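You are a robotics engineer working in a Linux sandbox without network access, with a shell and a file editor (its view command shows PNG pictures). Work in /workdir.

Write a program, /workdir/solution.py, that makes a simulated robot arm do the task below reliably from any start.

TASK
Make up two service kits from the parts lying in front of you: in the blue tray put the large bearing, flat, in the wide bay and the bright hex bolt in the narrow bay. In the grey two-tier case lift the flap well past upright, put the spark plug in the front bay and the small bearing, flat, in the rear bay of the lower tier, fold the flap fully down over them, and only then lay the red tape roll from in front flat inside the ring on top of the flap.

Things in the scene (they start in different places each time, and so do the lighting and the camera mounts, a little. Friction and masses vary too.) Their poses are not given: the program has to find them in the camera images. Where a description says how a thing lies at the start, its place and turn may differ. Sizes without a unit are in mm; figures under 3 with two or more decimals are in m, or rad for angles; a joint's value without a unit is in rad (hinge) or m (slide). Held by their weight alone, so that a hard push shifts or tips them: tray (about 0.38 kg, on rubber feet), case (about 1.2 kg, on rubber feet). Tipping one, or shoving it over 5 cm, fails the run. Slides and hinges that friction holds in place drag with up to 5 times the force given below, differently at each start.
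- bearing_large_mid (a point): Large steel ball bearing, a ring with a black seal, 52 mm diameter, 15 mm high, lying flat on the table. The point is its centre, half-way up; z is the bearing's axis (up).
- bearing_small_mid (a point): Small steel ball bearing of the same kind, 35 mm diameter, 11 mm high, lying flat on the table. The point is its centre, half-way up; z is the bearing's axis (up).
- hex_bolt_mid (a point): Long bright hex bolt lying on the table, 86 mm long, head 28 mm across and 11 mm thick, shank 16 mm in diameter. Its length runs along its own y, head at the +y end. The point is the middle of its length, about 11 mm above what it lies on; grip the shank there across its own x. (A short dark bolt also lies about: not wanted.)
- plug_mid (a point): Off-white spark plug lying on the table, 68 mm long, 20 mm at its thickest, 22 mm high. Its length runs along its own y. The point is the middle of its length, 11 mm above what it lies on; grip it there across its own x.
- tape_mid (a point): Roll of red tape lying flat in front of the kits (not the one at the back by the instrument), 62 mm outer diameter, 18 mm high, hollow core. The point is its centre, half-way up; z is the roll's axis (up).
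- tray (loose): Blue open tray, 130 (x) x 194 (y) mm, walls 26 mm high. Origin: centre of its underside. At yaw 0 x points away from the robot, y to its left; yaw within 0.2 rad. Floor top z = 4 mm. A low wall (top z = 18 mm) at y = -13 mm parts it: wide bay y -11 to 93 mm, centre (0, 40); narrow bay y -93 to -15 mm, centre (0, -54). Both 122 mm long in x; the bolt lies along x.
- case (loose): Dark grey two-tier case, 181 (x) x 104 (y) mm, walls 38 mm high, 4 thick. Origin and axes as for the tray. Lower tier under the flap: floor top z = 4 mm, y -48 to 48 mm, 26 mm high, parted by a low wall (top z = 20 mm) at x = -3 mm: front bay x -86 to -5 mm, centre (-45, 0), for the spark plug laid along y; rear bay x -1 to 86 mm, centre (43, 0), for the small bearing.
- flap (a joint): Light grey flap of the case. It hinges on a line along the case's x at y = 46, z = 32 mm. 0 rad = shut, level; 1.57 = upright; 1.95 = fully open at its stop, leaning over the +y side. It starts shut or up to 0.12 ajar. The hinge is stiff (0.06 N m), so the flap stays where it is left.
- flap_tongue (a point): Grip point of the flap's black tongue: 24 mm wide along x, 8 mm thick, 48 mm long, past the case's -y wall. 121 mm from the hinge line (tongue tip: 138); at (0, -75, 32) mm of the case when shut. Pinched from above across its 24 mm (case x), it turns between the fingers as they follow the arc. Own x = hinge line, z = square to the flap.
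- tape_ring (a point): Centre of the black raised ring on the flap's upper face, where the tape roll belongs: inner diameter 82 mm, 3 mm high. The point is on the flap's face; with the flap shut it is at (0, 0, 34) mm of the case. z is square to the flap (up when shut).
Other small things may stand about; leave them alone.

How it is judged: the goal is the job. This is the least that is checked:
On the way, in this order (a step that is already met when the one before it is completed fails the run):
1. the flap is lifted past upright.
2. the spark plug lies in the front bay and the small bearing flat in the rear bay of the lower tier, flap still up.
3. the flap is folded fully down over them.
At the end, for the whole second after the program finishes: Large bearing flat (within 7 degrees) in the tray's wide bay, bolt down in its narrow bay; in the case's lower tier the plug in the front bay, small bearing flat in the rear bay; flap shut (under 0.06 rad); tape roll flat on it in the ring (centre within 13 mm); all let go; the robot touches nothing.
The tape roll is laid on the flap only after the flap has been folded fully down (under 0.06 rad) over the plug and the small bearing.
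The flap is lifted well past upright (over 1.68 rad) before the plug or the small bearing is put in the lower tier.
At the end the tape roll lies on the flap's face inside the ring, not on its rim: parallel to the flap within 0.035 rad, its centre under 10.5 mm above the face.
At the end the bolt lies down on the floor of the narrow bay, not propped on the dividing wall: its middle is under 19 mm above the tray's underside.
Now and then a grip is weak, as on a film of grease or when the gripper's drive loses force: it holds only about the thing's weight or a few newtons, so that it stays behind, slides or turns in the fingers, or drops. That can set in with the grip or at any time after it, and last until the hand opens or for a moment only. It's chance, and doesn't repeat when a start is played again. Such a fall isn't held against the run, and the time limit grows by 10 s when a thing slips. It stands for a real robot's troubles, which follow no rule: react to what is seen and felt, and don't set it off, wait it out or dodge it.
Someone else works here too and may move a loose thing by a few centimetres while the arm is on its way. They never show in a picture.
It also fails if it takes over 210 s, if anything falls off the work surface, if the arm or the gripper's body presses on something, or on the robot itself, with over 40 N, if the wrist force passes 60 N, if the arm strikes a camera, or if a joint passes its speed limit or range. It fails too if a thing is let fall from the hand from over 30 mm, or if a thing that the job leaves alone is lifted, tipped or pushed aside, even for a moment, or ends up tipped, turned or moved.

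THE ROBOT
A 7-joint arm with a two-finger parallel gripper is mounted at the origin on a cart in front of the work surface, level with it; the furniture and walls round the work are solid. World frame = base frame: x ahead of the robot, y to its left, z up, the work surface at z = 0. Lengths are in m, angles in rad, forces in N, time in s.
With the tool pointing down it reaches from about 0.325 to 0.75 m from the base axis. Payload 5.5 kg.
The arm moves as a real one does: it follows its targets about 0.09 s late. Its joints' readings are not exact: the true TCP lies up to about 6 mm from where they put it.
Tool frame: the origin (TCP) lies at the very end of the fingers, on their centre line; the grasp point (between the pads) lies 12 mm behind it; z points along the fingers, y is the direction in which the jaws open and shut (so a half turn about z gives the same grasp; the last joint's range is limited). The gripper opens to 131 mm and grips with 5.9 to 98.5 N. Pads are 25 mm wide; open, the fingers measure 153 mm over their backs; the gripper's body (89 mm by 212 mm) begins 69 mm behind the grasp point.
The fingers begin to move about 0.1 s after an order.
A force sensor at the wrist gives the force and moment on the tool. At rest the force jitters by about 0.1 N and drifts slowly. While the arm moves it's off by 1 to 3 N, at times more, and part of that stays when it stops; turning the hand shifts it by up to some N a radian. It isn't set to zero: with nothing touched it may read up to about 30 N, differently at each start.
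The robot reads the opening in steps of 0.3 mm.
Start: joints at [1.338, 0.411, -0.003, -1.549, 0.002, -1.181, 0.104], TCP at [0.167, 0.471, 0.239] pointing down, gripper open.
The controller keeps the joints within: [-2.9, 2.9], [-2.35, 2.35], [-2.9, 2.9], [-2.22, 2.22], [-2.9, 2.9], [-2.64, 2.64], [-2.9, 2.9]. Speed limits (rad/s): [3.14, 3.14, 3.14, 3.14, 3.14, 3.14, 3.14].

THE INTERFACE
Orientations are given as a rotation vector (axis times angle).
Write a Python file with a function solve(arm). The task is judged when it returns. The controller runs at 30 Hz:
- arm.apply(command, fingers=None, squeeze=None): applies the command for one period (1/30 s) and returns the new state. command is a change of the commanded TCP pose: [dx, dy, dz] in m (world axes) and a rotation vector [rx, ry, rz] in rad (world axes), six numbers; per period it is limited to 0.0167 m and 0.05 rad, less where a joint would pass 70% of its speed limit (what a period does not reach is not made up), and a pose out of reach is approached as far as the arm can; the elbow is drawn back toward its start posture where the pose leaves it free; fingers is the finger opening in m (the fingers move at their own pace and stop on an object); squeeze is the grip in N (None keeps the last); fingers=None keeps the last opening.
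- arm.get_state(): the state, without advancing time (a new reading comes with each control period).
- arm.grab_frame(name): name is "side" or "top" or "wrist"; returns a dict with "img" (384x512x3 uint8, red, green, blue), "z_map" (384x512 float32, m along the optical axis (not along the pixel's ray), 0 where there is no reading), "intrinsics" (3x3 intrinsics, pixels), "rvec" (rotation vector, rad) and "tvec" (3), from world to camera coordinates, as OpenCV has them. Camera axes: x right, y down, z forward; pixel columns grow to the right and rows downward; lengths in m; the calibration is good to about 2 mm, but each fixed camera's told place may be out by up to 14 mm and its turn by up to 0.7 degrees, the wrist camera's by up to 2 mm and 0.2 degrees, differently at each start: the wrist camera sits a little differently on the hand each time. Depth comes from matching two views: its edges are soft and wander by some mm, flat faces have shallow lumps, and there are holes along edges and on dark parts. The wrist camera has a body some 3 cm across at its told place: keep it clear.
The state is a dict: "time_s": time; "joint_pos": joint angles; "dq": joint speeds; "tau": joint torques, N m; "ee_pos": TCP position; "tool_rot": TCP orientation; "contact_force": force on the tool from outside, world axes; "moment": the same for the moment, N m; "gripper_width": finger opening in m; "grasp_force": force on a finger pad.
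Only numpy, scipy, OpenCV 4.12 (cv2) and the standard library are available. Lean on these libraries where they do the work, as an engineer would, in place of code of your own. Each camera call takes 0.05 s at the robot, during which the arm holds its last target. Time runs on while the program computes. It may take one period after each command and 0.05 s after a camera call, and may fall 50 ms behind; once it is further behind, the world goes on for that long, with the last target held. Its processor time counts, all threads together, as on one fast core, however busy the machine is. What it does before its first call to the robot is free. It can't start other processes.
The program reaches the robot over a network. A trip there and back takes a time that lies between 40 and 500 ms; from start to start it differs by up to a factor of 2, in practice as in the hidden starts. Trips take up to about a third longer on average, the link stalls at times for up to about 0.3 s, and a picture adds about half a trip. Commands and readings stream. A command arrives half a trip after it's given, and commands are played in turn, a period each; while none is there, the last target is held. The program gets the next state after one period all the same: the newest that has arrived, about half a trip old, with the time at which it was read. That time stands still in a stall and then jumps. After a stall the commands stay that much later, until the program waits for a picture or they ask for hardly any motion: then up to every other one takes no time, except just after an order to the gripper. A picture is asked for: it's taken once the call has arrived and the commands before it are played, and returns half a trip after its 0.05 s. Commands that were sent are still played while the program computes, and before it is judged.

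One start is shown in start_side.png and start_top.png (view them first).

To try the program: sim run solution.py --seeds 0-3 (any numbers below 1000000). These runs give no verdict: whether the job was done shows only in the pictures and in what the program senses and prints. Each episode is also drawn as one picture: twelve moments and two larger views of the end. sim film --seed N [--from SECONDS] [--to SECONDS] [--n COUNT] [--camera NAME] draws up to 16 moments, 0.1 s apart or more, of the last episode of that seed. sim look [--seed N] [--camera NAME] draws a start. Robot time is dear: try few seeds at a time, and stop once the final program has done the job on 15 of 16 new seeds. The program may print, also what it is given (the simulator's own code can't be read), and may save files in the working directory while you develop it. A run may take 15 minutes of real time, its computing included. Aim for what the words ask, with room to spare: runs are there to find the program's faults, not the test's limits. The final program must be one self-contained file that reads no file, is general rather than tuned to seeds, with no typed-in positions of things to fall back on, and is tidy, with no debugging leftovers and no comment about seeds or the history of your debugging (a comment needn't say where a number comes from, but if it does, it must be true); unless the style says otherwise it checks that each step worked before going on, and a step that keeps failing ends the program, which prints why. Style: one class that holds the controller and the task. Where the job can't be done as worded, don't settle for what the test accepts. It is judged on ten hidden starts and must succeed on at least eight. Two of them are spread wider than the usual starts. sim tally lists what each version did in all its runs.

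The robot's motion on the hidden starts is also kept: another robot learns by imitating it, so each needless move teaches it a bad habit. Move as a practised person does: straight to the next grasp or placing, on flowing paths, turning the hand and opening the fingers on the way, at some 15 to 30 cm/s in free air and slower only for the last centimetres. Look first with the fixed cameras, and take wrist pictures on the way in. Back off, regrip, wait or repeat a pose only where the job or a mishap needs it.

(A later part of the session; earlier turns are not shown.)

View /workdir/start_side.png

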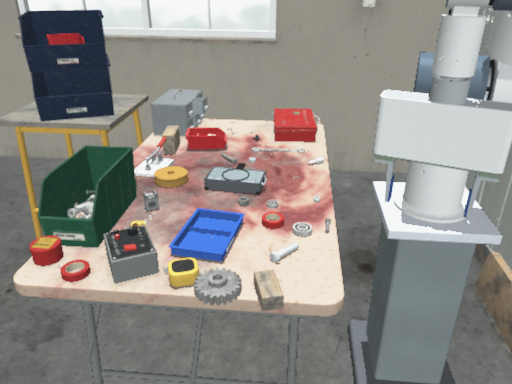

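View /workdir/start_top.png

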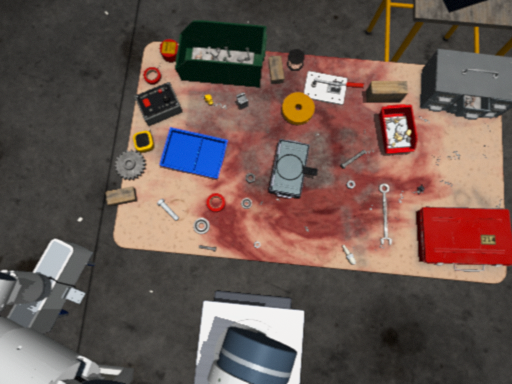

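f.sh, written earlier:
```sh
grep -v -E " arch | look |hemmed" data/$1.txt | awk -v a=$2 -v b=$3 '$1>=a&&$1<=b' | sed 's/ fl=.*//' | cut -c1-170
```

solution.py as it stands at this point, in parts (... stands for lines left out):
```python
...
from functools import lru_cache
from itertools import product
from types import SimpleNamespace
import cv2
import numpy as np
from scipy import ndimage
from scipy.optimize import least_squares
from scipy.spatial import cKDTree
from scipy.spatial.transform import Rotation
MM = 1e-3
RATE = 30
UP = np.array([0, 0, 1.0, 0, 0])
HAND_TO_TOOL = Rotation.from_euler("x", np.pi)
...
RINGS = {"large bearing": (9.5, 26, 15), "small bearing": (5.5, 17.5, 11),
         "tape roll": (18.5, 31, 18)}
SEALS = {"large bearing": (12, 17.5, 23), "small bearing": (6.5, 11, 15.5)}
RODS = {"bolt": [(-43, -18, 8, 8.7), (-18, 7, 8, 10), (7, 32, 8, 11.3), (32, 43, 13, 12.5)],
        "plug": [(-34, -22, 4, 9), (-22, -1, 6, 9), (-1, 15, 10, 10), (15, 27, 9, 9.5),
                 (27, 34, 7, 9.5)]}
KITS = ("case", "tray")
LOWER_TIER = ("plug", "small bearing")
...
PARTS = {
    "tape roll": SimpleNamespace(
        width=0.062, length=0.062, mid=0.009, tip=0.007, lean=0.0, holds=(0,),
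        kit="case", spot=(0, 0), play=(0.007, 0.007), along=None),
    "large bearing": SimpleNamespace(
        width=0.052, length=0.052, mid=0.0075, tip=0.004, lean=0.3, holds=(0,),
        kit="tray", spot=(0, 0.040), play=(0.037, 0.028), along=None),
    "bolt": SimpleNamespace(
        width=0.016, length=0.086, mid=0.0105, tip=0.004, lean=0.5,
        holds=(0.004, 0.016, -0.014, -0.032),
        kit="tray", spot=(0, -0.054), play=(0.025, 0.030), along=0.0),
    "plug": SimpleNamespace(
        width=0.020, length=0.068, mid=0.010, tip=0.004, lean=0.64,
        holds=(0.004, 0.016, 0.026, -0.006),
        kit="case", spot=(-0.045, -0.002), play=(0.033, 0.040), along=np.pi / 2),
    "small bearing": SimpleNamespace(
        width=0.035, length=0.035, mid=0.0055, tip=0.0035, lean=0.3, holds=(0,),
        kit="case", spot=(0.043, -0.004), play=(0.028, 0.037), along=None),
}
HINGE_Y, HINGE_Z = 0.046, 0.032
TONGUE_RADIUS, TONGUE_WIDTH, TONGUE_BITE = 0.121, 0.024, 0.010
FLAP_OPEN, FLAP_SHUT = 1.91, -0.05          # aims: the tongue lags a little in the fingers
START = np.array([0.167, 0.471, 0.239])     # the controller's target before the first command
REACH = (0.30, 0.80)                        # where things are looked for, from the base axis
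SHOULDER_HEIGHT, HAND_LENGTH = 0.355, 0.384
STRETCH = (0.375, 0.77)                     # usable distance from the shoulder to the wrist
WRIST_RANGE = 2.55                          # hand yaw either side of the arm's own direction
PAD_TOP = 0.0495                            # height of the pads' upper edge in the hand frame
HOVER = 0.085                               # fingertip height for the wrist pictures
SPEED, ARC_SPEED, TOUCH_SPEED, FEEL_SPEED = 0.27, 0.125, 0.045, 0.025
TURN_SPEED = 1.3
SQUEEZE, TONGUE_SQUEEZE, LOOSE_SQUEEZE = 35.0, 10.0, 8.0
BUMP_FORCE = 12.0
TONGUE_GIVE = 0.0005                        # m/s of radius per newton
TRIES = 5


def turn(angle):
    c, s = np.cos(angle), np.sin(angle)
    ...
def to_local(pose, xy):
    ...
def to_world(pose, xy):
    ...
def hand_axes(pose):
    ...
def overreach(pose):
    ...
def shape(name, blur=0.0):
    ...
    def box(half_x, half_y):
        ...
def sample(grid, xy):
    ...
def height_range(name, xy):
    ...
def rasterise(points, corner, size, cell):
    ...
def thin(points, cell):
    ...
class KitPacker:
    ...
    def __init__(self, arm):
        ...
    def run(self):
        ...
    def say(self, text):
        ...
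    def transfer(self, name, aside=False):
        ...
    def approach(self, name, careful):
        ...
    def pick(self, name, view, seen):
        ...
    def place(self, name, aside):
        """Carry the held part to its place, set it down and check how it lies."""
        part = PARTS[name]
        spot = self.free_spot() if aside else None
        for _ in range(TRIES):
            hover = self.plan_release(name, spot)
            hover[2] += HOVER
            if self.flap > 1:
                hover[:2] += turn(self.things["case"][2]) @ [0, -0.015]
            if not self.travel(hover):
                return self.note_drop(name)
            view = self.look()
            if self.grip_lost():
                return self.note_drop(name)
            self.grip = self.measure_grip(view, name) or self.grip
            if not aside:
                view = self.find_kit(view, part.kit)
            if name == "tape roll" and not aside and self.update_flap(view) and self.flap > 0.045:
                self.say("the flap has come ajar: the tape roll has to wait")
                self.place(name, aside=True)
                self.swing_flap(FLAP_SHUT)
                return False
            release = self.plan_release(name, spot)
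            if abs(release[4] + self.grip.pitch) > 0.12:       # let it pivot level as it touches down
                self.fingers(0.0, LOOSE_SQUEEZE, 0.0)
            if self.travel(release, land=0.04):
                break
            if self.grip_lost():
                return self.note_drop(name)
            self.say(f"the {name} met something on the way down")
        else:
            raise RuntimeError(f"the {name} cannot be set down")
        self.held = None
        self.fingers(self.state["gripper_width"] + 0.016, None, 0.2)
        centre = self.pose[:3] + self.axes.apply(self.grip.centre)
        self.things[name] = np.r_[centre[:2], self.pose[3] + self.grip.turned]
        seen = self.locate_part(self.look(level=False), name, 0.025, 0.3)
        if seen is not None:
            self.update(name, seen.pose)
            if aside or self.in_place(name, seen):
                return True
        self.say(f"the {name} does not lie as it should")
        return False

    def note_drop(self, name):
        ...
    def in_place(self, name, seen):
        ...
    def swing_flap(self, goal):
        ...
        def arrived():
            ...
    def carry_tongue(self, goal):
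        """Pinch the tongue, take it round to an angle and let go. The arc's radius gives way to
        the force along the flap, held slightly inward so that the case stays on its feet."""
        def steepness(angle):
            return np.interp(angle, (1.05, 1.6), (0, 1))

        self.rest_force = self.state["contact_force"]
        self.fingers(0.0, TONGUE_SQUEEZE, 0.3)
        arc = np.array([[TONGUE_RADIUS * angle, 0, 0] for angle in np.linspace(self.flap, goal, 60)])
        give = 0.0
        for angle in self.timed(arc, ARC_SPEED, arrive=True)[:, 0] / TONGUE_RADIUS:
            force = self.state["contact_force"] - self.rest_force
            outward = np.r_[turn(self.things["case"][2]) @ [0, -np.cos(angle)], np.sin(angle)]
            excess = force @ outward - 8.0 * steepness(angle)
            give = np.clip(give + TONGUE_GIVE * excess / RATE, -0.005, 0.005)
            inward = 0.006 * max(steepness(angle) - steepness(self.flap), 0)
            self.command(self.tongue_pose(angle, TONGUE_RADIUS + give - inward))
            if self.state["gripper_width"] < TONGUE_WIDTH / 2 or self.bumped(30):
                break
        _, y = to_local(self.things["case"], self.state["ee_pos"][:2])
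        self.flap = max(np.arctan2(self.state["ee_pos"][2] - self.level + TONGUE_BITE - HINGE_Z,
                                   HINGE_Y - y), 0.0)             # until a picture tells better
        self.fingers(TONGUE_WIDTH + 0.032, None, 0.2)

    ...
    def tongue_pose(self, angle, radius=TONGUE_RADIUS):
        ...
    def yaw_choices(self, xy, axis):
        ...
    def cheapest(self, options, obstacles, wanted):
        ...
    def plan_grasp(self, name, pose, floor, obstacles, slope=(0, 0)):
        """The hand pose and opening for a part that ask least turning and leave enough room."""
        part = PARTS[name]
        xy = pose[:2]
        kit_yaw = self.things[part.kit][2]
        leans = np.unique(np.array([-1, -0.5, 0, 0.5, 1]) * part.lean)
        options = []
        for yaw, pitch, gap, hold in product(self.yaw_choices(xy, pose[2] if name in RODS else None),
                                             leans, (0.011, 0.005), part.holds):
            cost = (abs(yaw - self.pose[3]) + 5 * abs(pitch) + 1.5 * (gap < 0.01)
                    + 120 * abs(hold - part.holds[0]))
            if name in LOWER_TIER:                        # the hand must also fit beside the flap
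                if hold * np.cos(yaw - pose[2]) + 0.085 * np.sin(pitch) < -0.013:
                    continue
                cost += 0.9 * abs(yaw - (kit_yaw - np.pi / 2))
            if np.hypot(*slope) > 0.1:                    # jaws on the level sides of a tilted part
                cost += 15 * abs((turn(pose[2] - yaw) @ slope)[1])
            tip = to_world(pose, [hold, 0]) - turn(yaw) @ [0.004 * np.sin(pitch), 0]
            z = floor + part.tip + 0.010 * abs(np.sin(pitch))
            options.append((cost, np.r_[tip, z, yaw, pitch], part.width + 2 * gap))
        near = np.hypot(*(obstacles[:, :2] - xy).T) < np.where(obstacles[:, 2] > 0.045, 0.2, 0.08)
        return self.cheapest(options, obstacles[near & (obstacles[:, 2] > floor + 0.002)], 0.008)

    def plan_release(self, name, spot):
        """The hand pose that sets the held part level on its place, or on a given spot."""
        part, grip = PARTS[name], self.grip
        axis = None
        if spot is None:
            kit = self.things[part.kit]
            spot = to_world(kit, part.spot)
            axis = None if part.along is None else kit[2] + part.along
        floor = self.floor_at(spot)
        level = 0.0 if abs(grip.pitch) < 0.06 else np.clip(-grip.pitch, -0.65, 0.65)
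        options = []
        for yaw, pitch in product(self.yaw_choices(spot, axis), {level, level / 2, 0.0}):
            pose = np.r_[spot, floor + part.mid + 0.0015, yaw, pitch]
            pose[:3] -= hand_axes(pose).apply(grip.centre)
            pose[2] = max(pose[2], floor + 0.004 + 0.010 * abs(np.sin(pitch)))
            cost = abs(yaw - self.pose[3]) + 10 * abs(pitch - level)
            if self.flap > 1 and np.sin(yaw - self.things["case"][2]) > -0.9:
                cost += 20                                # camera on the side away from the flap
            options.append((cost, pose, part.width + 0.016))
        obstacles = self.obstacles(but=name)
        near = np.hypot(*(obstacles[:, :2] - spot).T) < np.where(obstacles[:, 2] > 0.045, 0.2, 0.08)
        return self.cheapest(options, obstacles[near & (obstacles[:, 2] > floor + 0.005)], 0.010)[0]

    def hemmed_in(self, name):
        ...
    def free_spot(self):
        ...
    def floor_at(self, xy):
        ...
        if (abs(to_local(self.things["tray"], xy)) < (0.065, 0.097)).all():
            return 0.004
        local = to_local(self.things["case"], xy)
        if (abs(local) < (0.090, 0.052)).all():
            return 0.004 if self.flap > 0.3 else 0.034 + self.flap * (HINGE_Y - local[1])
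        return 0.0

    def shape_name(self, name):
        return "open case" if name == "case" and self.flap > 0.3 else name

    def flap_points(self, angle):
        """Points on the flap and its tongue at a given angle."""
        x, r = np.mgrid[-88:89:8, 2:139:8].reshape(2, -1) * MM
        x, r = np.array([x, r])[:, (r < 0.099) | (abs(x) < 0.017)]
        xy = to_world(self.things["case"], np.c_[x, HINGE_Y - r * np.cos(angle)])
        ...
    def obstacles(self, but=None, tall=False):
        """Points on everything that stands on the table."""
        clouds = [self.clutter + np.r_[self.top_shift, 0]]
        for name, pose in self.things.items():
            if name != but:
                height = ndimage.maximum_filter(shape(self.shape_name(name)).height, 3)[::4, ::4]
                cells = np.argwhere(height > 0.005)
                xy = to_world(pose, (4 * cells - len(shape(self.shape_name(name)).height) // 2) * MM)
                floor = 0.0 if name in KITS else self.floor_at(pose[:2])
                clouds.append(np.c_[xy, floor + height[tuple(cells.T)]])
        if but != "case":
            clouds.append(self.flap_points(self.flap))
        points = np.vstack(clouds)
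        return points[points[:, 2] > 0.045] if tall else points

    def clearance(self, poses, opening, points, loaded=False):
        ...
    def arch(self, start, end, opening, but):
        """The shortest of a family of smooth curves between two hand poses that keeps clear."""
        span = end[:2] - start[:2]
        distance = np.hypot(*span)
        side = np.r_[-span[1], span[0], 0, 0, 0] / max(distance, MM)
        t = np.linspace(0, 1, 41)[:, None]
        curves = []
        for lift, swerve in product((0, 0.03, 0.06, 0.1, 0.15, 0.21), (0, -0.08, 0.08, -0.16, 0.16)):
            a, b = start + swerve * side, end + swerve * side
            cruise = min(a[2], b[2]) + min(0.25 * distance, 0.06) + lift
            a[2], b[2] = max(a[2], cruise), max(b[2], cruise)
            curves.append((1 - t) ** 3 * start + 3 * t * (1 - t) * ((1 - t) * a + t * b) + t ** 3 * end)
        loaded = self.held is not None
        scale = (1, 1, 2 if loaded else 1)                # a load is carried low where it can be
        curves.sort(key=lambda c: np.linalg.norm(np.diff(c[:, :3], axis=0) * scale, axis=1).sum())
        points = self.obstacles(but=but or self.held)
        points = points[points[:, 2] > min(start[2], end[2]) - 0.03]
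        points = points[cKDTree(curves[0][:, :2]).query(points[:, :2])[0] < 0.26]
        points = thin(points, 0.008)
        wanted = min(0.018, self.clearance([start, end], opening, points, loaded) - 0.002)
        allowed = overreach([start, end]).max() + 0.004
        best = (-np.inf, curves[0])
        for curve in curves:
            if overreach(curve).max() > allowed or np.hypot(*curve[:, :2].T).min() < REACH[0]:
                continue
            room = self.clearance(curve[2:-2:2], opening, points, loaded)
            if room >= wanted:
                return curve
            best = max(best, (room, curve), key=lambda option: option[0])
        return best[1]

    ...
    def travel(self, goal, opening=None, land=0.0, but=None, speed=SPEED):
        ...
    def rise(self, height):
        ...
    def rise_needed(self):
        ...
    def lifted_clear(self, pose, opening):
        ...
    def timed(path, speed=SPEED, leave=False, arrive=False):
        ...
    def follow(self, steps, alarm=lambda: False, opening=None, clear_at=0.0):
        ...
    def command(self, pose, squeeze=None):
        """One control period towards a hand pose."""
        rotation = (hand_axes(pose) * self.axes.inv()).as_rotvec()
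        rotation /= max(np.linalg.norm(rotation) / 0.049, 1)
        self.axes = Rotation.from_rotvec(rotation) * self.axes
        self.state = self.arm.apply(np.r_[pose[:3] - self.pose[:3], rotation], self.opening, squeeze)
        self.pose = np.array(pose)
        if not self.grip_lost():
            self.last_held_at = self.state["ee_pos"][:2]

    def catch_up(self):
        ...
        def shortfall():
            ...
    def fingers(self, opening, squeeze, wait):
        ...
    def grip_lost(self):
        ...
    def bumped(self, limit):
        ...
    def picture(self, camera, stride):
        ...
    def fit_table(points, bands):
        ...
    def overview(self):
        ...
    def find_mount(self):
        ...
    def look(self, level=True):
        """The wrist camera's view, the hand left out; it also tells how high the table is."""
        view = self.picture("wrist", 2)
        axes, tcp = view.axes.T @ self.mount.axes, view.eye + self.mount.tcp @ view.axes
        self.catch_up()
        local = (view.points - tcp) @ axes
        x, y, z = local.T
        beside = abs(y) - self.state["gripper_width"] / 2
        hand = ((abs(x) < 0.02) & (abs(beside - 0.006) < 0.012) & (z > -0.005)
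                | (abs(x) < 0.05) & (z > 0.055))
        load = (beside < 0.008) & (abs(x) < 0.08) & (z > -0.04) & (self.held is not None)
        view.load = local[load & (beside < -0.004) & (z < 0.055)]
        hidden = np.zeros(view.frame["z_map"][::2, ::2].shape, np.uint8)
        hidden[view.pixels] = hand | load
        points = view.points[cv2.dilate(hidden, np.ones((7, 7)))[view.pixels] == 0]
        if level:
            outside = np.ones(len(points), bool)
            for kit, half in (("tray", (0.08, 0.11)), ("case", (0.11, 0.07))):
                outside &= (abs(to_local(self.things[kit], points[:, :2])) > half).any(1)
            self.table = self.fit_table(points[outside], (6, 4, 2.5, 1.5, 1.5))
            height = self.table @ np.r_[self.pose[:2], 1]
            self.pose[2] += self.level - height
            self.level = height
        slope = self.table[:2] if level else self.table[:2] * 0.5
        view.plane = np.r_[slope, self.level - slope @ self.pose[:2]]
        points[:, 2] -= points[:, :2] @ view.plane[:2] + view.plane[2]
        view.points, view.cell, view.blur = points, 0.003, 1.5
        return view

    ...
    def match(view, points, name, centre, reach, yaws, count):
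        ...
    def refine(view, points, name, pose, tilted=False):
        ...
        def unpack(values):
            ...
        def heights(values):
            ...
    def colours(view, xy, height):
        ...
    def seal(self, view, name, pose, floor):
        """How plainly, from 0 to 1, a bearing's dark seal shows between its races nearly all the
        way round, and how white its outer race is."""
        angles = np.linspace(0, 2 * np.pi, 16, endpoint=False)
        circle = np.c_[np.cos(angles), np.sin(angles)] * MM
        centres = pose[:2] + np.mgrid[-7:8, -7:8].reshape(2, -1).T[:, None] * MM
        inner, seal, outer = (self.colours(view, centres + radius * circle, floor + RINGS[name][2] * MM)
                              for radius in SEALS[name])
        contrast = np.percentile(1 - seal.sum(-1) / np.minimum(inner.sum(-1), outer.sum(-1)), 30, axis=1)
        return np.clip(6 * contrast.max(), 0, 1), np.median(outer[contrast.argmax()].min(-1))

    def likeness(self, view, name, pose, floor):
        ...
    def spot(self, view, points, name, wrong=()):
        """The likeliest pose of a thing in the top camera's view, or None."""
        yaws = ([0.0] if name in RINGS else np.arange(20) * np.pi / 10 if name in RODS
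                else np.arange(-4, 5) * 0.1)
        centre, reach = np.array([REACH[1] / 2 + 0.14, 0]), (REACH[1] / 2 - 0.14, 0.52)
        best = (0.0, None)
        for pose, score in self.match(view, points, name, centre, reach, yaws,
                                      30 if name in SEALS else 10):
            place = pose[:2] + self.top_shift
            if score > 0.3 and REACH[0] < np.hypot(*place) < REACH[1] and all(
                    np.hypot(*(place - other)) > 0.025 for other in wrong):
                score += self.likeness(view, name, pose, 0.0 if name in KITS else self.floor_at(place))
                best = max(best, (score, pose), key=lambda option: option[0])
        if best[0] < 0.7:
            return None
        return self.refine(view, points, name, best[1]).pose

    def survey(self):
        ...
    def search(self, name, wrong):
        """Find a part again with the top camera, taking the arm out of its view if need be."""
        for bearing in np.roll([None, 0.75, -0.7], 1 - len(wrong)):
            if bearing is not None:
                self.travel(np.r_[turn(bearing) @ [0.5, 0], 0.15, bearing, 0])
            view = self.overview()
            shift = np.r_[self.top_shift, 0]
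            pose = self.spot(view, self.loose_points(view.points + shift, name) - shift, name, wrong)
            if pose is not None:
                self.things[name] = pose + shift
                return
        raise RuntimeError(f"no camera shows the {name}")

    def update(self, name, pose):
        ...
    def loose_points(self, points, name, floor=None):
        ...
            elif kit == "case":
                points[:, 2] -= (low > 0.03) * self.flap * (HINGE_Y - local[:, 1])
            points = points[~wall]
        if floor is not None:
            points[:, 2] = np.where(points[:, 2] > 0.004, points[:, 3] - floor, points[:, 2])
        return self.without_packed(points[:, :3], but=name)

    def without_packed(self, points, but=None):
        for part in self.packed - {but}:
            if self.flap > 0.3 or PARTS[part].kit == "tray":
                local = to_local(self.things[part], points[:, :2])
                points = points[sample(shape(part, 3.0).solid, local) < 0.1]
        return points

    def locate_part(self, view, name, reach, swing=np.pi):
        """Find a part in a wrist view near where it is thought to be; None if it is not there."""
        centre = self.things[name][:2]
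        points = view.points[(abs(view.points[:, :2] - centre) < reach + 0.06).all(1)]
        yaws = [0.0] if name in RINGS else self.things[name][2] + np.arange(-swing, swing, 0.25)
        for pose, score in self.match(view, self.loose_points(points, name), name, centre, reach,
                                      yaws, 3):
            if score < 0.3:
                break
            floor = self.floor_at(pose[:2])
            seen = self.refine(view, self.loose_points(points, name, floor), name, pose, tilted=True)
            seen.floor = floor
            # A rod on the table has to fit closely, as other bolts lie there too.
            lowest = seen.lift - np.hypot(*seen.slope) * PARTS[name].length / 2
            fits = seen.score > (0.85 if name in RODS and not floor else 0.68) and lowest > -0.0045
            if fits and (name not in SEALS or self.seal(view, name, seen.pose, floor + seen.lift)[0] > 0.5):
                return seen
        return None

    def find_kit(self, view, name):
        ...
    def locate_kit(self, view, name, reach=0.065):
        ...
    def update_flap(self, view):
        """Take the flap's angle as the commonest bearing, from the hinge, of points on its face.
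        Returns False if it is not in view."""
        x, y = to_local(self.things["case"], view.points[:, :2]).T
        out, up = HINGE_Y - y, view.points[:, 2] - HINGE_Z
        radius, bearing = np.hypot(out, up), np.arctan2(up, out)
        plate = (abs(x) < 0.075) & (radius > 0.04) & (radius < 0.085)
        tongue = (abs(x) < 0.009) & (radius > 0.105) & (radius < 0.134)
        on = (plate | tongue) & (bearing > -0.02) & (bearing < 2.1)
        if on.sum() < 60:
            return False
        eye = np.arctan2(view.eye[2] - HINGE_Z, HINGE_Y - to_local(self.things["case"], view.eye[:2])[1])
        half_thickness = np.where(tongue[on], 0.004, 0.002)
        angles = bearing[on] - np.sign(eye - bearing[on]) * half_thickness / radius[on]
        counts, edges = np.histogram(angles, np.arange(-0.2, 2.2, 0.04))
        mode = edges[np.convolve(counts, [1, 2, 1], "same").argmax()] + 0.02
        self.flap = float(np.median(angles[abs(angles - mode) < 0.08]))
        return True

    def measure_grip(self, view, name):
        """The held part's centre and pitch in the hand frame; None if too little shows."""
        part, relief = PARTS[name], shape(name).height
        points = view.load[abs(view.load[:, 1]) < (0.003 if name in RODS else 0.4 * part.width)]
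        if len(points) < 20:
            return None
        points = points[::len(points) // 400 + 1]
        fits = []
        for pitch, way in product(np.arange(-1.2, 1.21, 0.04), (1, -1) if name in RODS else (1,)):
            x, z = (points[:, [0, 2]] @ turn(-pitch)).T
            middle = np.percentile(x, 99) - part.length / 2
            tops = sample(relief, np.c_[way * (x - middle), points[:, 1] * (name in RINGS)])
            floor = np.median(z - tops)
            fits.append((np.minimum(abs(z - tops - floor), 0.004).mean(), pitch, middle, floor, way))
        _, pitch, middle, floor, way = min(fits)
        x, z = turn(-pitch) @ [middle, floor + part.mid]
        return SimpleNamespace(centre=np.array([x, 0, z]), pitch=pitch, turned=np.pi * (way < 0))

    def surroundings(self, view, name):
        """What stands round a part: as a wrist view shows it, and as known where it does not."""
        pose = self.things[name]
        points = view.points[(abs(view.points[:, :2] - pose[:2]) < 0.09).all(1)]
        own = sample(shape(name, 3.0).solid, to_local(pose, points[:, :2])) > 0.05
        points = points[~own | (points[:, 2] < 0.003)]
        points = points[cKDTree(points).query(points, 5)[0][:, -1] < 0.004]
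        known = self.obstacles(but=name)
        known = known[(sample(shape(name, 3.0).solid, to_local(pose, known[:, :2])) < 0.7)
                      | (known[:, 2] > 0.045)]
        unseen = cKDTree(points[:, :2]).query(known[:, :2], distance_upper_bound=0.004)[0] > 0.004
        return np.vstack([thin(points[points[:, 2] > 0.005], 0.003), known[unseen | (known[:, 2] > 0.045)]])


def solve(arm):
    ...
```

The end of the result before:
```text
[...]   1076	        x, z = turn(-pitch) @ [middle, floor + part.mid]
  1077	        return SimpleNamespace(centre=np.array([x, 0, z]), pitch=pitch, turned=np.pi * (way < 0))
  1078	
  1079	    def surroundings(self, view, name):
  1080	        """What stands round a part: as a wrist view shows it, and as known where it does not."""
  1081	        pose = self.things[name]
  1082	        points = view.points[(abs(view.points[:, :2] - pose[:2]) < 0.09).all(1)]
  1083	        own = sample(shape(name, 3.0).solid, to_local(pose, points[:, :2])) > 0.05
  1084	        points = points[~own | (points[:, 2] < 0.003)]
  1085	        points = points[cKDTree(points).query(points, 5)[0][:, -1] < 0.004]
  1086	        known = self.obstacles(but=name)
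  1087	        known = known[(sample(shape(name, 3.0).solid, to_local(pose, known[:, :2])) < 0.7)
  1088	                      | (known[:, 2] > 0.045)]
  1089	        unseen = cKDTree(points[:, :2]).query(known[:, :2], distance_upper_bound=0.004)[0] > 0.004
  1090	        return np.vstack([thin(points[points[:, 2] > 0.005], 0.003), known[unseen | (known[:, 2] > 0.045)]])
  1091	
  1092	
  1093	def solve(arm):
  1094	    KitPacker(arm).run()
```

```bash
cd /workdir && cat -n solution.py | sed -n '288,320p;803,860p'; cat ed.py; cat devtail.py
```

```text
   288	        if room < (0.012 if abs(grasp[4] - self.pose[4]) > 0.2 else 0.005) or seen.lift > 0.004:
   289	            self.travel(grasp + 0.04 * UP, opening)       # a tight spot: line up, then feel the way
   290	            speed = FEEL_SPEED
   291	        if not self.travel(grasp, opening, land=0.03, but=name, speed=speed):
   292	            self.say(f"the fingers met something on the way down to the {name}")
   293	            return False
   294	        self.fingers(0.0, SQUEEZE, 0.3)
   295	        self.held = name
   296	        centre = np.r_[seen.pose[:2], seen.floor + PARTS[name].mid]
   297	        self.grip = SimpleNamespace(centre=self.axes.inv().apply(centre - grasp[:3]),
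   298	                                    pitch=-grasp[4], turned=seen.pose[2] - grasp[3])
   299	        return True
   300	
   301	    def place(self, name, aside):
   302	        """Carry the held part to its place, set it down and check how it lies."""
   303	        part = PARTS[name]
   304	        spot = self.free_spot() if aside else None
   305	        for _ in range(TRIES):
   306	            hover = self.plan_release(name, spot)
   307	            hover[2] += HOVER
   308	            if self.flap > 1:
   309	                hover[:2] += turn(self.things["case"][2]) @ [0, -0.015]
   310	            if not self.travel(hover):
   311	                return self.note_drop(name)
   312	            view = self.look()
   313	            if self.grip_lost():
   314	                return self.note_drop(name)
   315	            self.grip = self.measure_grip(view, name) or self.grip
   316	            if not aside:
   317	                view = self.find_kit(view, part.kit)
   318	            if name == "tape roll" and not aside and self.update_flap(view) and self.flap > 0.045:
   319	                self.say("the flap has come ajar: the tape roll has to wait")
   320	                self.place(name, aside=True)
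   803	    @staticmethod
   804	    def match(view, points, name, centre, reach, yaws, count):
   805	        """The best few (pose, share of the shape's relief explained) within reach of a centre."""
   806	        model, cell = shape(name, view.blur), view.cell
   807	        half = int(len(model.height) // 2 * MM / cell) + 1
   808	        margin = np.ceil(np.broadcast_to(reach, 2) / cell).astype(int) + half
   809	        corner = centre - margin * cell
   810	        height, known = rasterise(points, corner, 2 * margin + 1, cell)
   811	        height = np.minimum(height, model.height.max() + np.float32(0.008))
   812	        grid = np.moveaxis(np.mgrid[-half:half + 1, -half:half + 1], 0, -1) * cell
   813	        scores = []
   814	        for yaw in yaws:
   815	            relief, area = np.float32([sample(layer, grid @ turn(yaw))
   816	                                       for layer in (model.height, model.area)])
   817	            cross, surplus, seen = (cv2.matchTemplate(a, b, cv2.TM_CCORR) for a, b in (
   818	                (height, area * relief), (height ** 2, area), (known, area * relief ** 2)))
   819	            least = (0.3 if name not in PARTS else 0.5) * (area * relief ** 2).sum()
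   820	            scores.append((2 * cross - surplus) / np.maximum(seen, least))
   821	        best, best_yaw = np.max(scores, 0), np.argmax(scores, 0)
   822	        found = []
   823	        for _ in range(count):
   824	            i, j = np.unravel_index(best.argmax(), best.shape)
   825	            found.append((np.r_[corner + (np.array([i, j]) + half) * cell, yaws[best_yaw[i, j]]],
   826	                          float(best[i, j])))
   827	            cv2.circle(best, (int(j), int(i)), int(0.022 / cell), -9, -1)
   828	        return found
   829	
   830	    @staticmethod
   831	    def refine(view, points, name, pose, tilted=False):
   832	        """Fit a shape to the points by least squares, if asked with its lift and slope."""
   833	        model = shape(name, view.blur)
   834	        points = points[(abs(points[:, :2] - pose[:2]) < len(model.area) // 2 * MM).all(1)]
   835	        points = points[sample(model.area, to_local(pose, points[:, :2])) > 0.5]
   836	        points = points[::len(points) // 1500 + 1]
   837	        if len(points) < 30:
   838	            return SimpleNamespace(pose=pose, lift=0.0, slope=np.zeros(2), score=0.0)
   839	        free = np.array([1, 1, name not in RINGS, tilted, tilted, tilted and name in RINGS], bool)
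   840	
   841	        def unpack(values):
   842	            change = np.zeros(6)
   843	            change[free] = values
   844	            change *= (MM, MM, 0.02, MM, 0.03, 0.03)
   845	            return pose + change[:3], max(change[3], -0.002), change[4:]
   846	
   847	        def heights(values):
   848	            at, lift, slope = unpack(values)
   849	            local = to_local(at, points[:, :2])
   850	            return sample(model.height, local) + sample(model.solid, local) * (lift + local @ slope)
   851	
   852	        fit = least_squares(lambda values: (heights(values) - points[:, 2]) / MM, np.zeros(free.sum()),
   853	                            loss="soft_l1", f_scale=2, max_nfev=15, xtol=1e-2, ftol=1e-3)
   854	        expected = heights(fit.x)
   855	        error = np.minimum(abs(expected - points[:, 2]), model.height.max())
   856	        at, lift, slope = unpack(fit.x)
   857	        return SimpleNamespace(pose=at, lift=lift, slope=slope,
   858	                               score=1 - (error ** 2).sum() / max((expected ** 2).sum(), 1e-9))
   859	
   860	    @staticmethod
def rep(*pairs):
    s=open('solution.py').read()
    for a,b in zip(pairs[::2],pairs[1::2]):
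        assert s.count(a)==1,(s.count(a),a)
        s=s.replace(a,b)
    open('solution.py','w').write(s)
def cut(start,end,new):
    s=open('solution.py').read(); assert s.count(start)==1,start
    i=s.index(start); j=s.index(end,i); open('solution.py','w').write(s[:i]+new+s[j:])


import pickle as _pk, time as _t, os as _os
def solve(arm):
    log={'steps':[],'frames':[],'ev':[]}
    class A:
        def get_state(s): return arm.get_state()
        def apply(s,c,f=None,q=None):
            st=arm.apply(c,f,q); log['steps'].append((np.array(c),f,k.pose.copy(),k.level,st)); return st
        def grab_frame(s,n):
            f=arm.grab_frame(n); st=arm.get_state()
            log['frames'].append((n,f,st,dict(pose=k.pose.copy(),level=k.level,table=k.table,things={a:b.copy() for a,b in k.things.items()},flap=k.flap,held=k.held,packed=set(k.packed),top_shift=k.top_shift,mount=k.mount))); return f
    k=KitPacker(A())
    def fmt(v):
        if isinstance(v,SimpleNamespace): return '{'+' '.join(f'{a}={fmt(b)}' for a,b in vars(v).items() if a not in('frame','points','load',"eye","axes","pixels","cell",'blur'))+'}'
        if isinstance(v,(tuple,list)): return '('+', '.join(fmt(a) for a in v)+')'
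        if isinstance(v,np.ndarray): return str(np.round(v,4).tolist()) if v.size<8 else f'<{len(v)}>'
        if isinstance(v,(float,np.floating)): return f'{v:.3f}'
        return str(v)
    def wrap(n):
        g=getattr(k,n)
        def w(*a,**kw):
            t=_t.process_time(); r=g(*a,**kw)
            log['ev'].append(f"{k.state['time_s']:6.2f} {n} {[x for x in a if isinstance(x,str)]} -> {fmt(r)} fl={k.flap:.3f} [{(_t.process_time()-t)*1e3:.0f}ms]"); return r
        setattr(k,n,w)
    for n in 'refine update_flap measure_grip plan_grasp plan_release look arch locate_part locate_kit say hemmed_in'.split(): wrap(n)
    HOOK(k)
    try: k.run()
    finally:
        tag=''.join(f'{v*1000:.0f}_' for v in log["frames"][1][1]['tvec'])
        _pk.dump(log,open(f'data/r{tag}.pkl','wb')); open(f'data/r{tag}.txt','w').write('\n'.join(log['ev'])); print('log',f'data/r{tag}')
def HOOK(k): pass
```

```bash
cd /workdir && cp solution.py before_tidy.py && python3 - <<'EOF'
from ed import rep
rep(
"""            if abs(release[4] + self.grip.pitch) > 0.12:       # let it pivot level as it touches down
""","""            if abs(release[4] + self.grip.pitch) > 0.12:  # let it pivot level as it touches down
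""",
"""        arc = np.array([[TONGUE_RADIUS * angle, 0, 0] for angle in np.linspace(self.flap, goal, 60)])
""","""        arc = np.outer(np.linspace(self.flap, goal, 60), [TONGUE_RADIUS, 0, 0])
""",
"""        options = []
        for yaw, pitch, gap, hold in product(self.yaw_choices(xy, pose[2] if name in RODS else None),
                                             leans, (0.011, 0.005), part.holds):
""","""        yaws = self.yaw_choices(xy, pose[2] if name in RODS else None)
        options = []
        for yaw, pitch, gap, hold in product(yaws, leans, (0.011, 0.005), part.holds):
""",
"""                height = ndimage.maximum_filter(shape(self.shape_name(name)).height, 3)[::4, ::4]
                cells = np.argwhere(height > 0.005)
                xy = to_world(pose, (4 * cells - len(shape(self.shape_name(name)).height) // 2) * MM)
""","""                relief = shape(self.shape_name(name)).height
                height = ndimage.maximum_filter(relief, 3)[::4, ::4]
                cells = np.argwhere(height > 0.005)
                xy = to_world(pose, (4 * cells - len(relief) // 2) * MM)
""",
"""        for lift, swerve in product((0, 0.03, 0.06, 0.1, 0.15, 0.21), (0, -0.08, 0.08, -0.16, 0.16)):
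""","""        for lift, swerve in product(LIFTS, SWERVES):
""",
"""TURN_SPEED = 1.3
""","""TURN_SPEED = 1.3
LIFTS, SWERVES = (0, 0.03, 0.06, 0.1, 0.15, 0.21), (0, -0.08, 0.08, -0.16, 0.16)    # of a sweep
""",
"""            curves.append((1 - t) ** 3 * start + 3 * t * (1 - t) * ((1 - t) * a + t * b) + t ** 3 * end)
""","""            curves.append(s ** 3 * start + 3 * s * t * (s * a + t * b) + t ** 3 * end)
""",
"""        t = np.linspace(0, 1, 41)[:, None]
""","""        t = np.linspace(0, 1, 41)[:, None]
        s = 1 - t
""",
"""        self.state = self.arm.apply(np.r_[pose[:3] - self.pose[:3], rotation], self.opening, squeeze)
""","""        change = np.r_[pose[:3] - self.pose[:3], rotation]
        self.state = self.arm.apply(change, self.opening, squeeze)
""",
"""        fit = least_squares(lambda values: (heights(values) - points[:, 2]) / MM, np.zeros(free.sum()),
                            loss="soft_l1", f_scale=2, max_nfev=15, xtol=1e-2, ftol=1e-3)
""","""        fit = least_squares(lambda values: (heights(values) - points[:, 2]) / MM,
                            np.zeros(free.sum()), loss="soft_l1", f_scale=2, max_nfev=15,
                            xtol=1e-2, ftol=1e-3)
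""",
"""        inner, seal, outer = (self.colours(view, centres + radius * circle, floor + RINGS[name][2] * MM)
                              for radius in SEALS[name])
        contrast = np.percentile(1 - seal.sum(-1) / np.minimum(inner.sum(-1), outer.sum(-1)), 30, axis=1)
""","""        top = floor + RINGS[name][2] * MM
        inner, seal, outer = (self.colours(view, centres + radius * circle, top)
                              for radius in SEALS[name])
        races = np.minimum(inner.sum(-1), outer.sum(-1))
        contrast = np.percentile(1 - seal.sum(-1) / races, 30, axis=1)
""",
"""                score += self.likeness(view, name, pose, 0.0 if name in KITS else self.floor_at(place))
""","""                floor = 0.0 if name in KITS else self.floor_at(place)
                score += self.likeness(view, name, pose, floor)
""",
"""        for bearing in np.roll([None, 0.75, -0.7], 1 - len(wrong)):
            if bearing is not None:
                self.travel(np.r_[turn(bearing) @ [0.5, 0], 0.15, bearing, 0])
""","""        for azimuth in np.roll([None, 0.75, -0.7], 1 - len(wrong)):
            if azimuth is not None:
                self.travel(np.r_[turn(azimuth) @ [0.5, 0], 0.15, azimuth, 0])
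""",
"""            pose = self.spot(view, self.loose_points(view.points + shift, name) - shift, name, wrong)
""","""            points = self.loose_points(view.points + shift, name) - shift
            pose = self.spot(view, points, name, wrong)
""",
"""            seen = self.refine(view, self.loose_points(points, name, floor), name, pose, tilted=True)
""","""            loose = self.loose_points(points, name, floor)
            seen = self.refine(view, loose, name, pose, tilted=True)
""",
"""            fits = seen.score > (0.85 if name in RODS and not floor else 0.68) and lowest > -0.0045
            if fits and (name not in SEALS or self.seal(view, name, seen.pose, floor + seen.lift)[0] > 0.5):
                return seen
""","""            fits = seen.score > (0.85 if name in RODS and not floor else 0.68) and lowest > -0.0045
            if fits and name in SEALS:
                fits = self.seal(view, name, seen.pose, floor + seen.lift)[0] > 0.5
            if fits:
                return seen
""",
"""            # A rod on the table has to fit closely, as other bolts lie there too.
            lowest = seen.lift - np.hypot(*seen.slope) * PARTS[name].length / 2
""","""            lowest = seen.lift - np.hypot(*seen.slope) * PARTS[name].length / 2
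            # A rod on the table has to fit closely, as other bolts lie there too.
""",
'''"""Take the flap's angle as the commonest bearing, from the hinge, of points on its face.
''','''"""Take the flap's angle as the commonest elevation, from the hinge, of points on its face.
''',
"radius, bearing = np.hypot(out, up)","radius, elevation = np.hypot(out, up)",
"(bearing > -0.02) & (bearing < 2.1)","(elevation > -0.02) & (elevation < 2.1)",
"""        eye = np.arctan2(view.eye[2] - HINGE_Z, HINGE_Y - to_local(self.things["case"], view.eye[:2])[1])
""","""        _, eye_y = to_local(self.things["case"], view.eye[:2])
        eye = np.arctan2(view.eye[2] - HINGE_Z, HINGE_Y - eye_y)
""",
"angles = bearing[on] - np.sign(eye - bearing[on])","angles = elevation[on] - np.sign(eye - elevation[on])",
"""            fits.append((np.minimum(abs(z - tops - floor), 0.004).mean(), pitch, middle, floor, way))
""","""            misfit = np.minimum(abs(z - tops - floor), 0.004).mean()
            fits.append((misfit, pitch, middle, floor, way))
""",
"""        return np.vstack([thin(points[points[:, 2] > 0.005], 0.003), known[unseen | (known[:, 2] > 0.045)]])
""","""        return np.vstack([thin(points[points[:, 2] > 0.005], 0.003),
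                          known[unseen | (known[:, 2] > 0.045)]])
""",
"""    def shape_name(self, name):
""",'''    def shape_name(self, name):
        """The shape that a thing now shows from above."""
''',
"""    def without_packed(self, points, but=None):
""",'''    def without_packed(self, points, but=None):
        """Points without those on packed parts that are open to view."""
''',
"""        slope = self.table[:2] if level else self.table[:2] * 0.5
""","""        slope = self.table[:2] * (1.0 if level else 0.5)  # a tilt fitted elsewhere holds less well
""",
)
EOF
awk 'length>100' solution.py; python3 -m pyflakes solution.py 2>&1 | head; grep -n -i "seed\|debug\|todo" solution.py; md5sum solution.py; sim run solution.py --seeds 100-103
```

```text
86bd7504775f10965b24384105910027  solution.py
seed 100: ran (57.46 s, 0.72 s of it while the program computed)
  peaks (forces smoothed over 0.04 s; joint_speed as a share of its limit): {'wrist_N': 21.54, 'joint_speed': 0.38}
  printed:
    [  8.2 s] large bearing in place
    [ 16.5 s] bolt in place
    [ 23.4 s] flap open at 1.86 rad
    [ 31.2 s] plug in place
    [ 41.5 s] small bearing in place
    [ 47.6 s] flap shut at -0.00 rad
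    [ 55.2 s] tape roll in place
    [ 56.0 s] both kits are made up
seed 101: ran (57.86 s, 0.83 s of it while the program computed)
  peaks (forces smoothed over 0.04 s; joint_speed as a share of its limit): {'wrist_N': 16.15, 'joint_speed': 0.39}
  printed:
    [  8.6 s] large bearing in place
    [ 17.1 s] bolt in place
    [ 24.2 s] flap open at 1.92 rad
    [ 34.5 s] plug in place
    [ 41.5 s] small bearing in place
    [ 47.6 s] flap shut at -0.00 rad
    [ 55.5 s] tape roll in place
    [ 56.3 s] both kits are made up
seed 102: ran (55.99 s, 0.78 s of it while the program computed)
  peaks (forces smoothed over 0.04 s; joint_speed as a share of its limit): {'wrist_N': 17.31, 'joint_speed': 0.4}; upsets: ['plug was moved 26 mm at 19.1 s']
  printed:
    [  8.4 s] large bearing in place
    [ 17.2 s] bolt in place
    [ 24.4 s] flap open at 1.91 rad
    [ 31.7 s] plug in place
    [ 40.1 s] small bearing in place
    [ 46.2 s] flap shut at 0.00 rad
    [ 53.6 s] tape roll in place
    [ 54.4 s] both kits are made up
seed 103: stopped at 48.02 s: the force at the wrist passed 60 N (48.02 s, 0.85 s of it while the program computed)
  peaks (forces smoothed over 0.04 s; joint_speed as a share of its limit): {'wrist_N': 65.91, 'joint_speed': 0.32}; upsets: ['plug was moved 18 mm at 27.9 s']
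  printed:
    [ 10.9 s] large bearing in place
    [ 18.9 s] bolt in place
    [ 26.1 s] flap open at 1.90 rad
    [ 35.3 s] plug in place
    [ 42.3 s] small bearing in place
seed 100 drawn, picture: /workdir/pics/film_78_100.png
seed 101 drawn, picture: /workdir/pics/film_78_101.png
seed 102 drawn, picture: /workdir/pics/film_78_102.png
seed 103 drawn, picture: /workdir/pics/film_78_103.png
4 run
```

```bash
cd /workdir && sim film --seed 103 --from 43 --to 48.1 --n 12; cat st.py; cat f.sh
```

View /workdir/pics/film_78_103.png

```text
picture: /workdir/pics/part_2_103.png
from rp import *
log=load(sys.argv[1]);a,b=map(float,sys.argv[2:4]);n=int(sys.argv[4]) if len(sys.argv)>4 else 3
for c,f,p,l,s in [x for x in log['steps'] if a<=x[4]['time_s']<=b][::n]:
    print(f"{s['time_s']:.2f}",p[:4],s['ee_pos']-[0,0,l],s['contact_force'].round(1),round(s['gripper_width'],4),round(s['grasp_force'],1),f)
grep -v -E " arch | look |hemmed" data/$1.txt | awk -v a=$2 -v b=$3 '$1>=a&&$1<=b' | sed 's/ fl=.*//' | cut -c1-170
```

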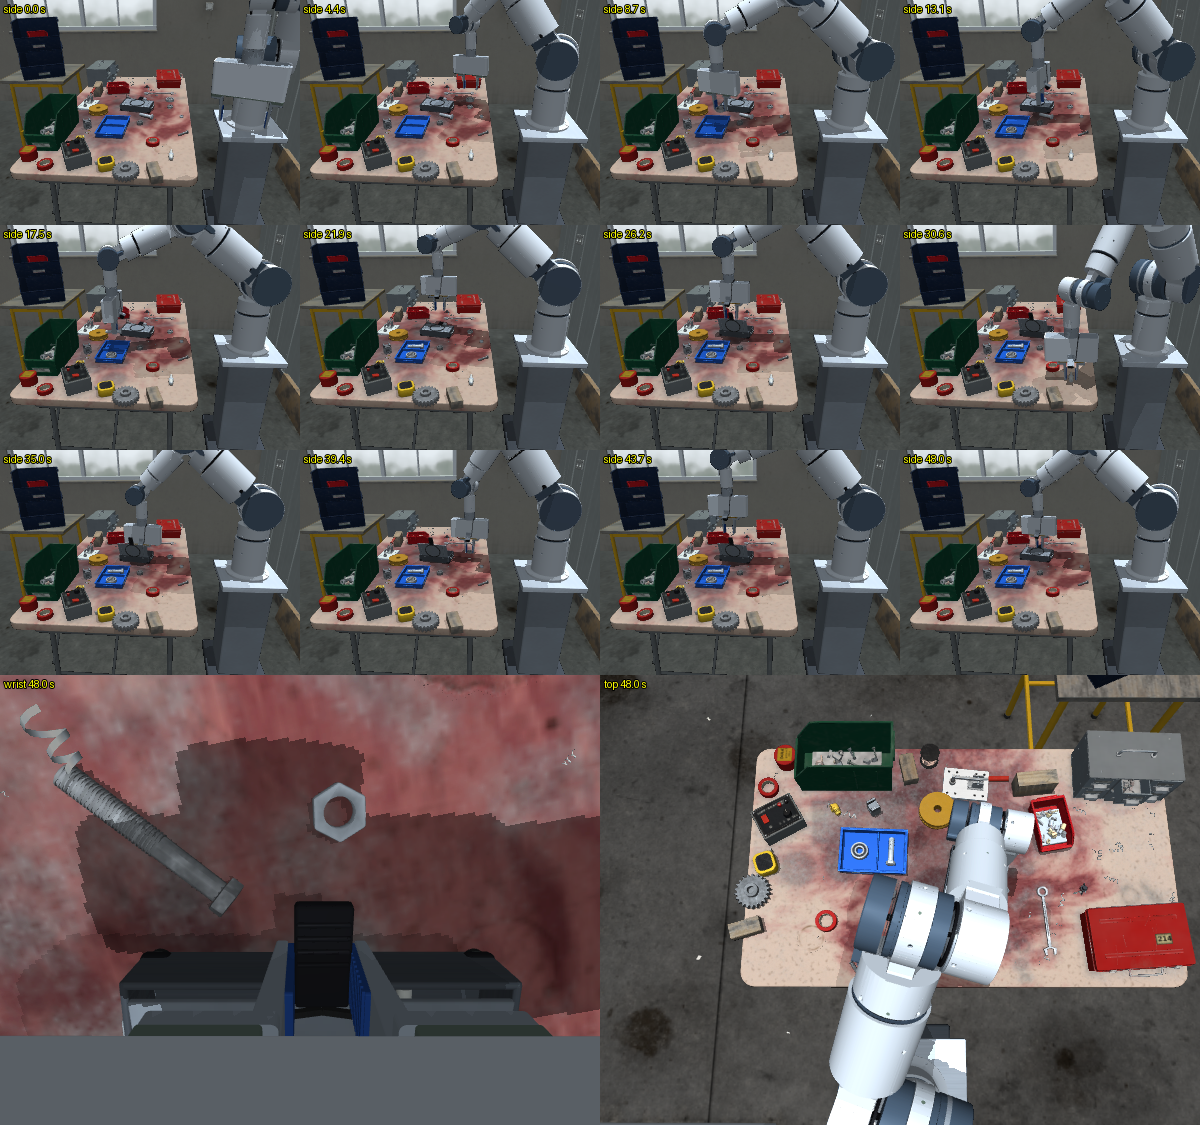

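View /workdir/pics/part_2_103.png

```bash
cd /workdir && sim film --seed 103 --from 43.5 --to 48.1 --n 16 --camera wrist
```

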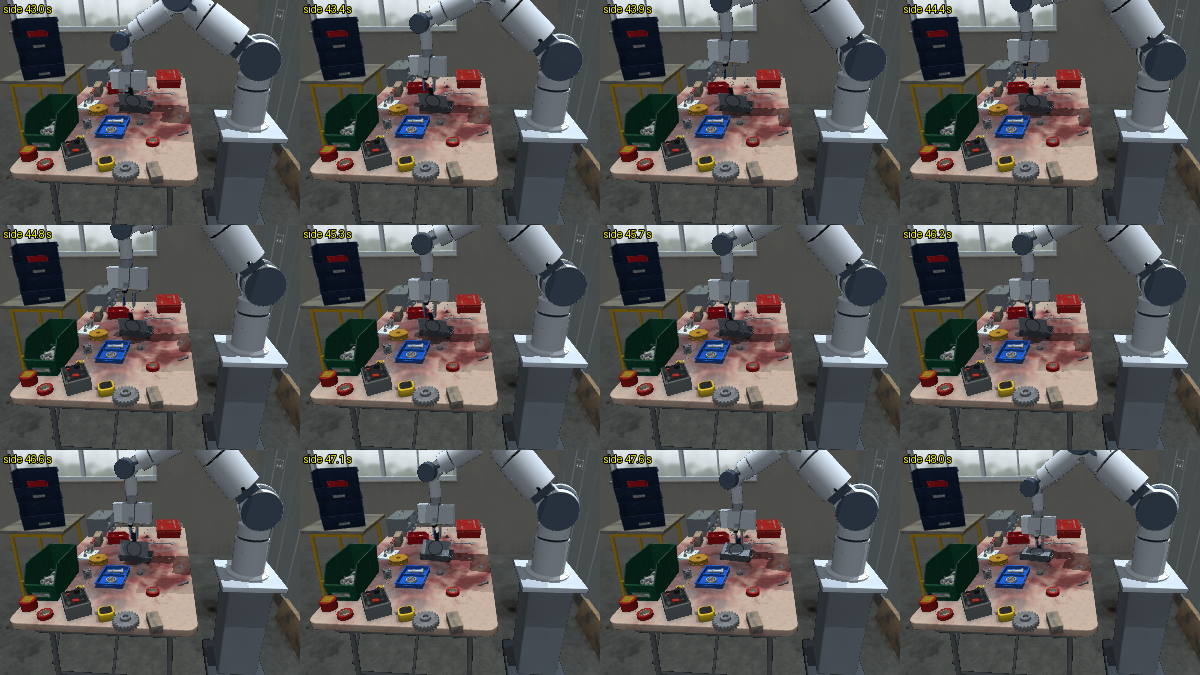

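```text
picture: /workdir/pics/part_3_103.png
```

View /workdir/pics/part_3_103.png

```bash
cd /workdir && cat solution.py devtail.py > dev.py && sim run dev.py --seeds 103; ls -t data | head -2
```

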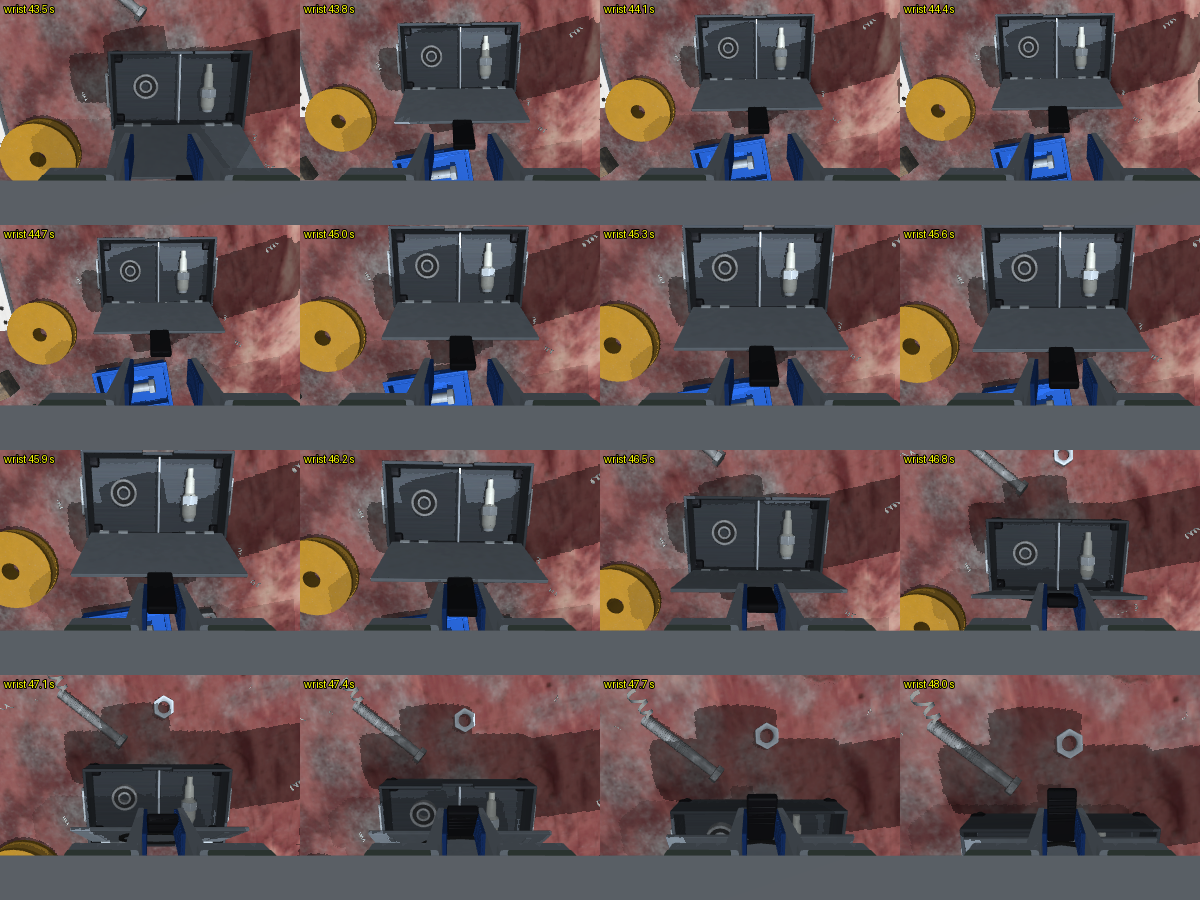

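```text
seed 103: stopped at 47.86 s: the force at the wrist passed 60 N (47.86 s, 0.86 s of it while the program computed)
  peaks (forces smoothed over 0.04 s; joint_speed as a share of its limit): {'wrist_N': 63.39, 'joint_speed': 0.32}; upsets: ['plug was moved 18 mm at 27.8 s']
  printed:
    [ 10.9 s] large bearing in place
    [ 18.8 s] bolt in place
    [ 26.1 s] flap open at 1.89 rad
    [ 35.2 s] plug in place
    [ 42.2 s] small bearing in place
    log data/r45_530_1267_
seed 103 drawn, picture: /workdir/pics/film_79_103.png
1 run
r45_530_1267_.txt
r45_530_1267_.pkl
```

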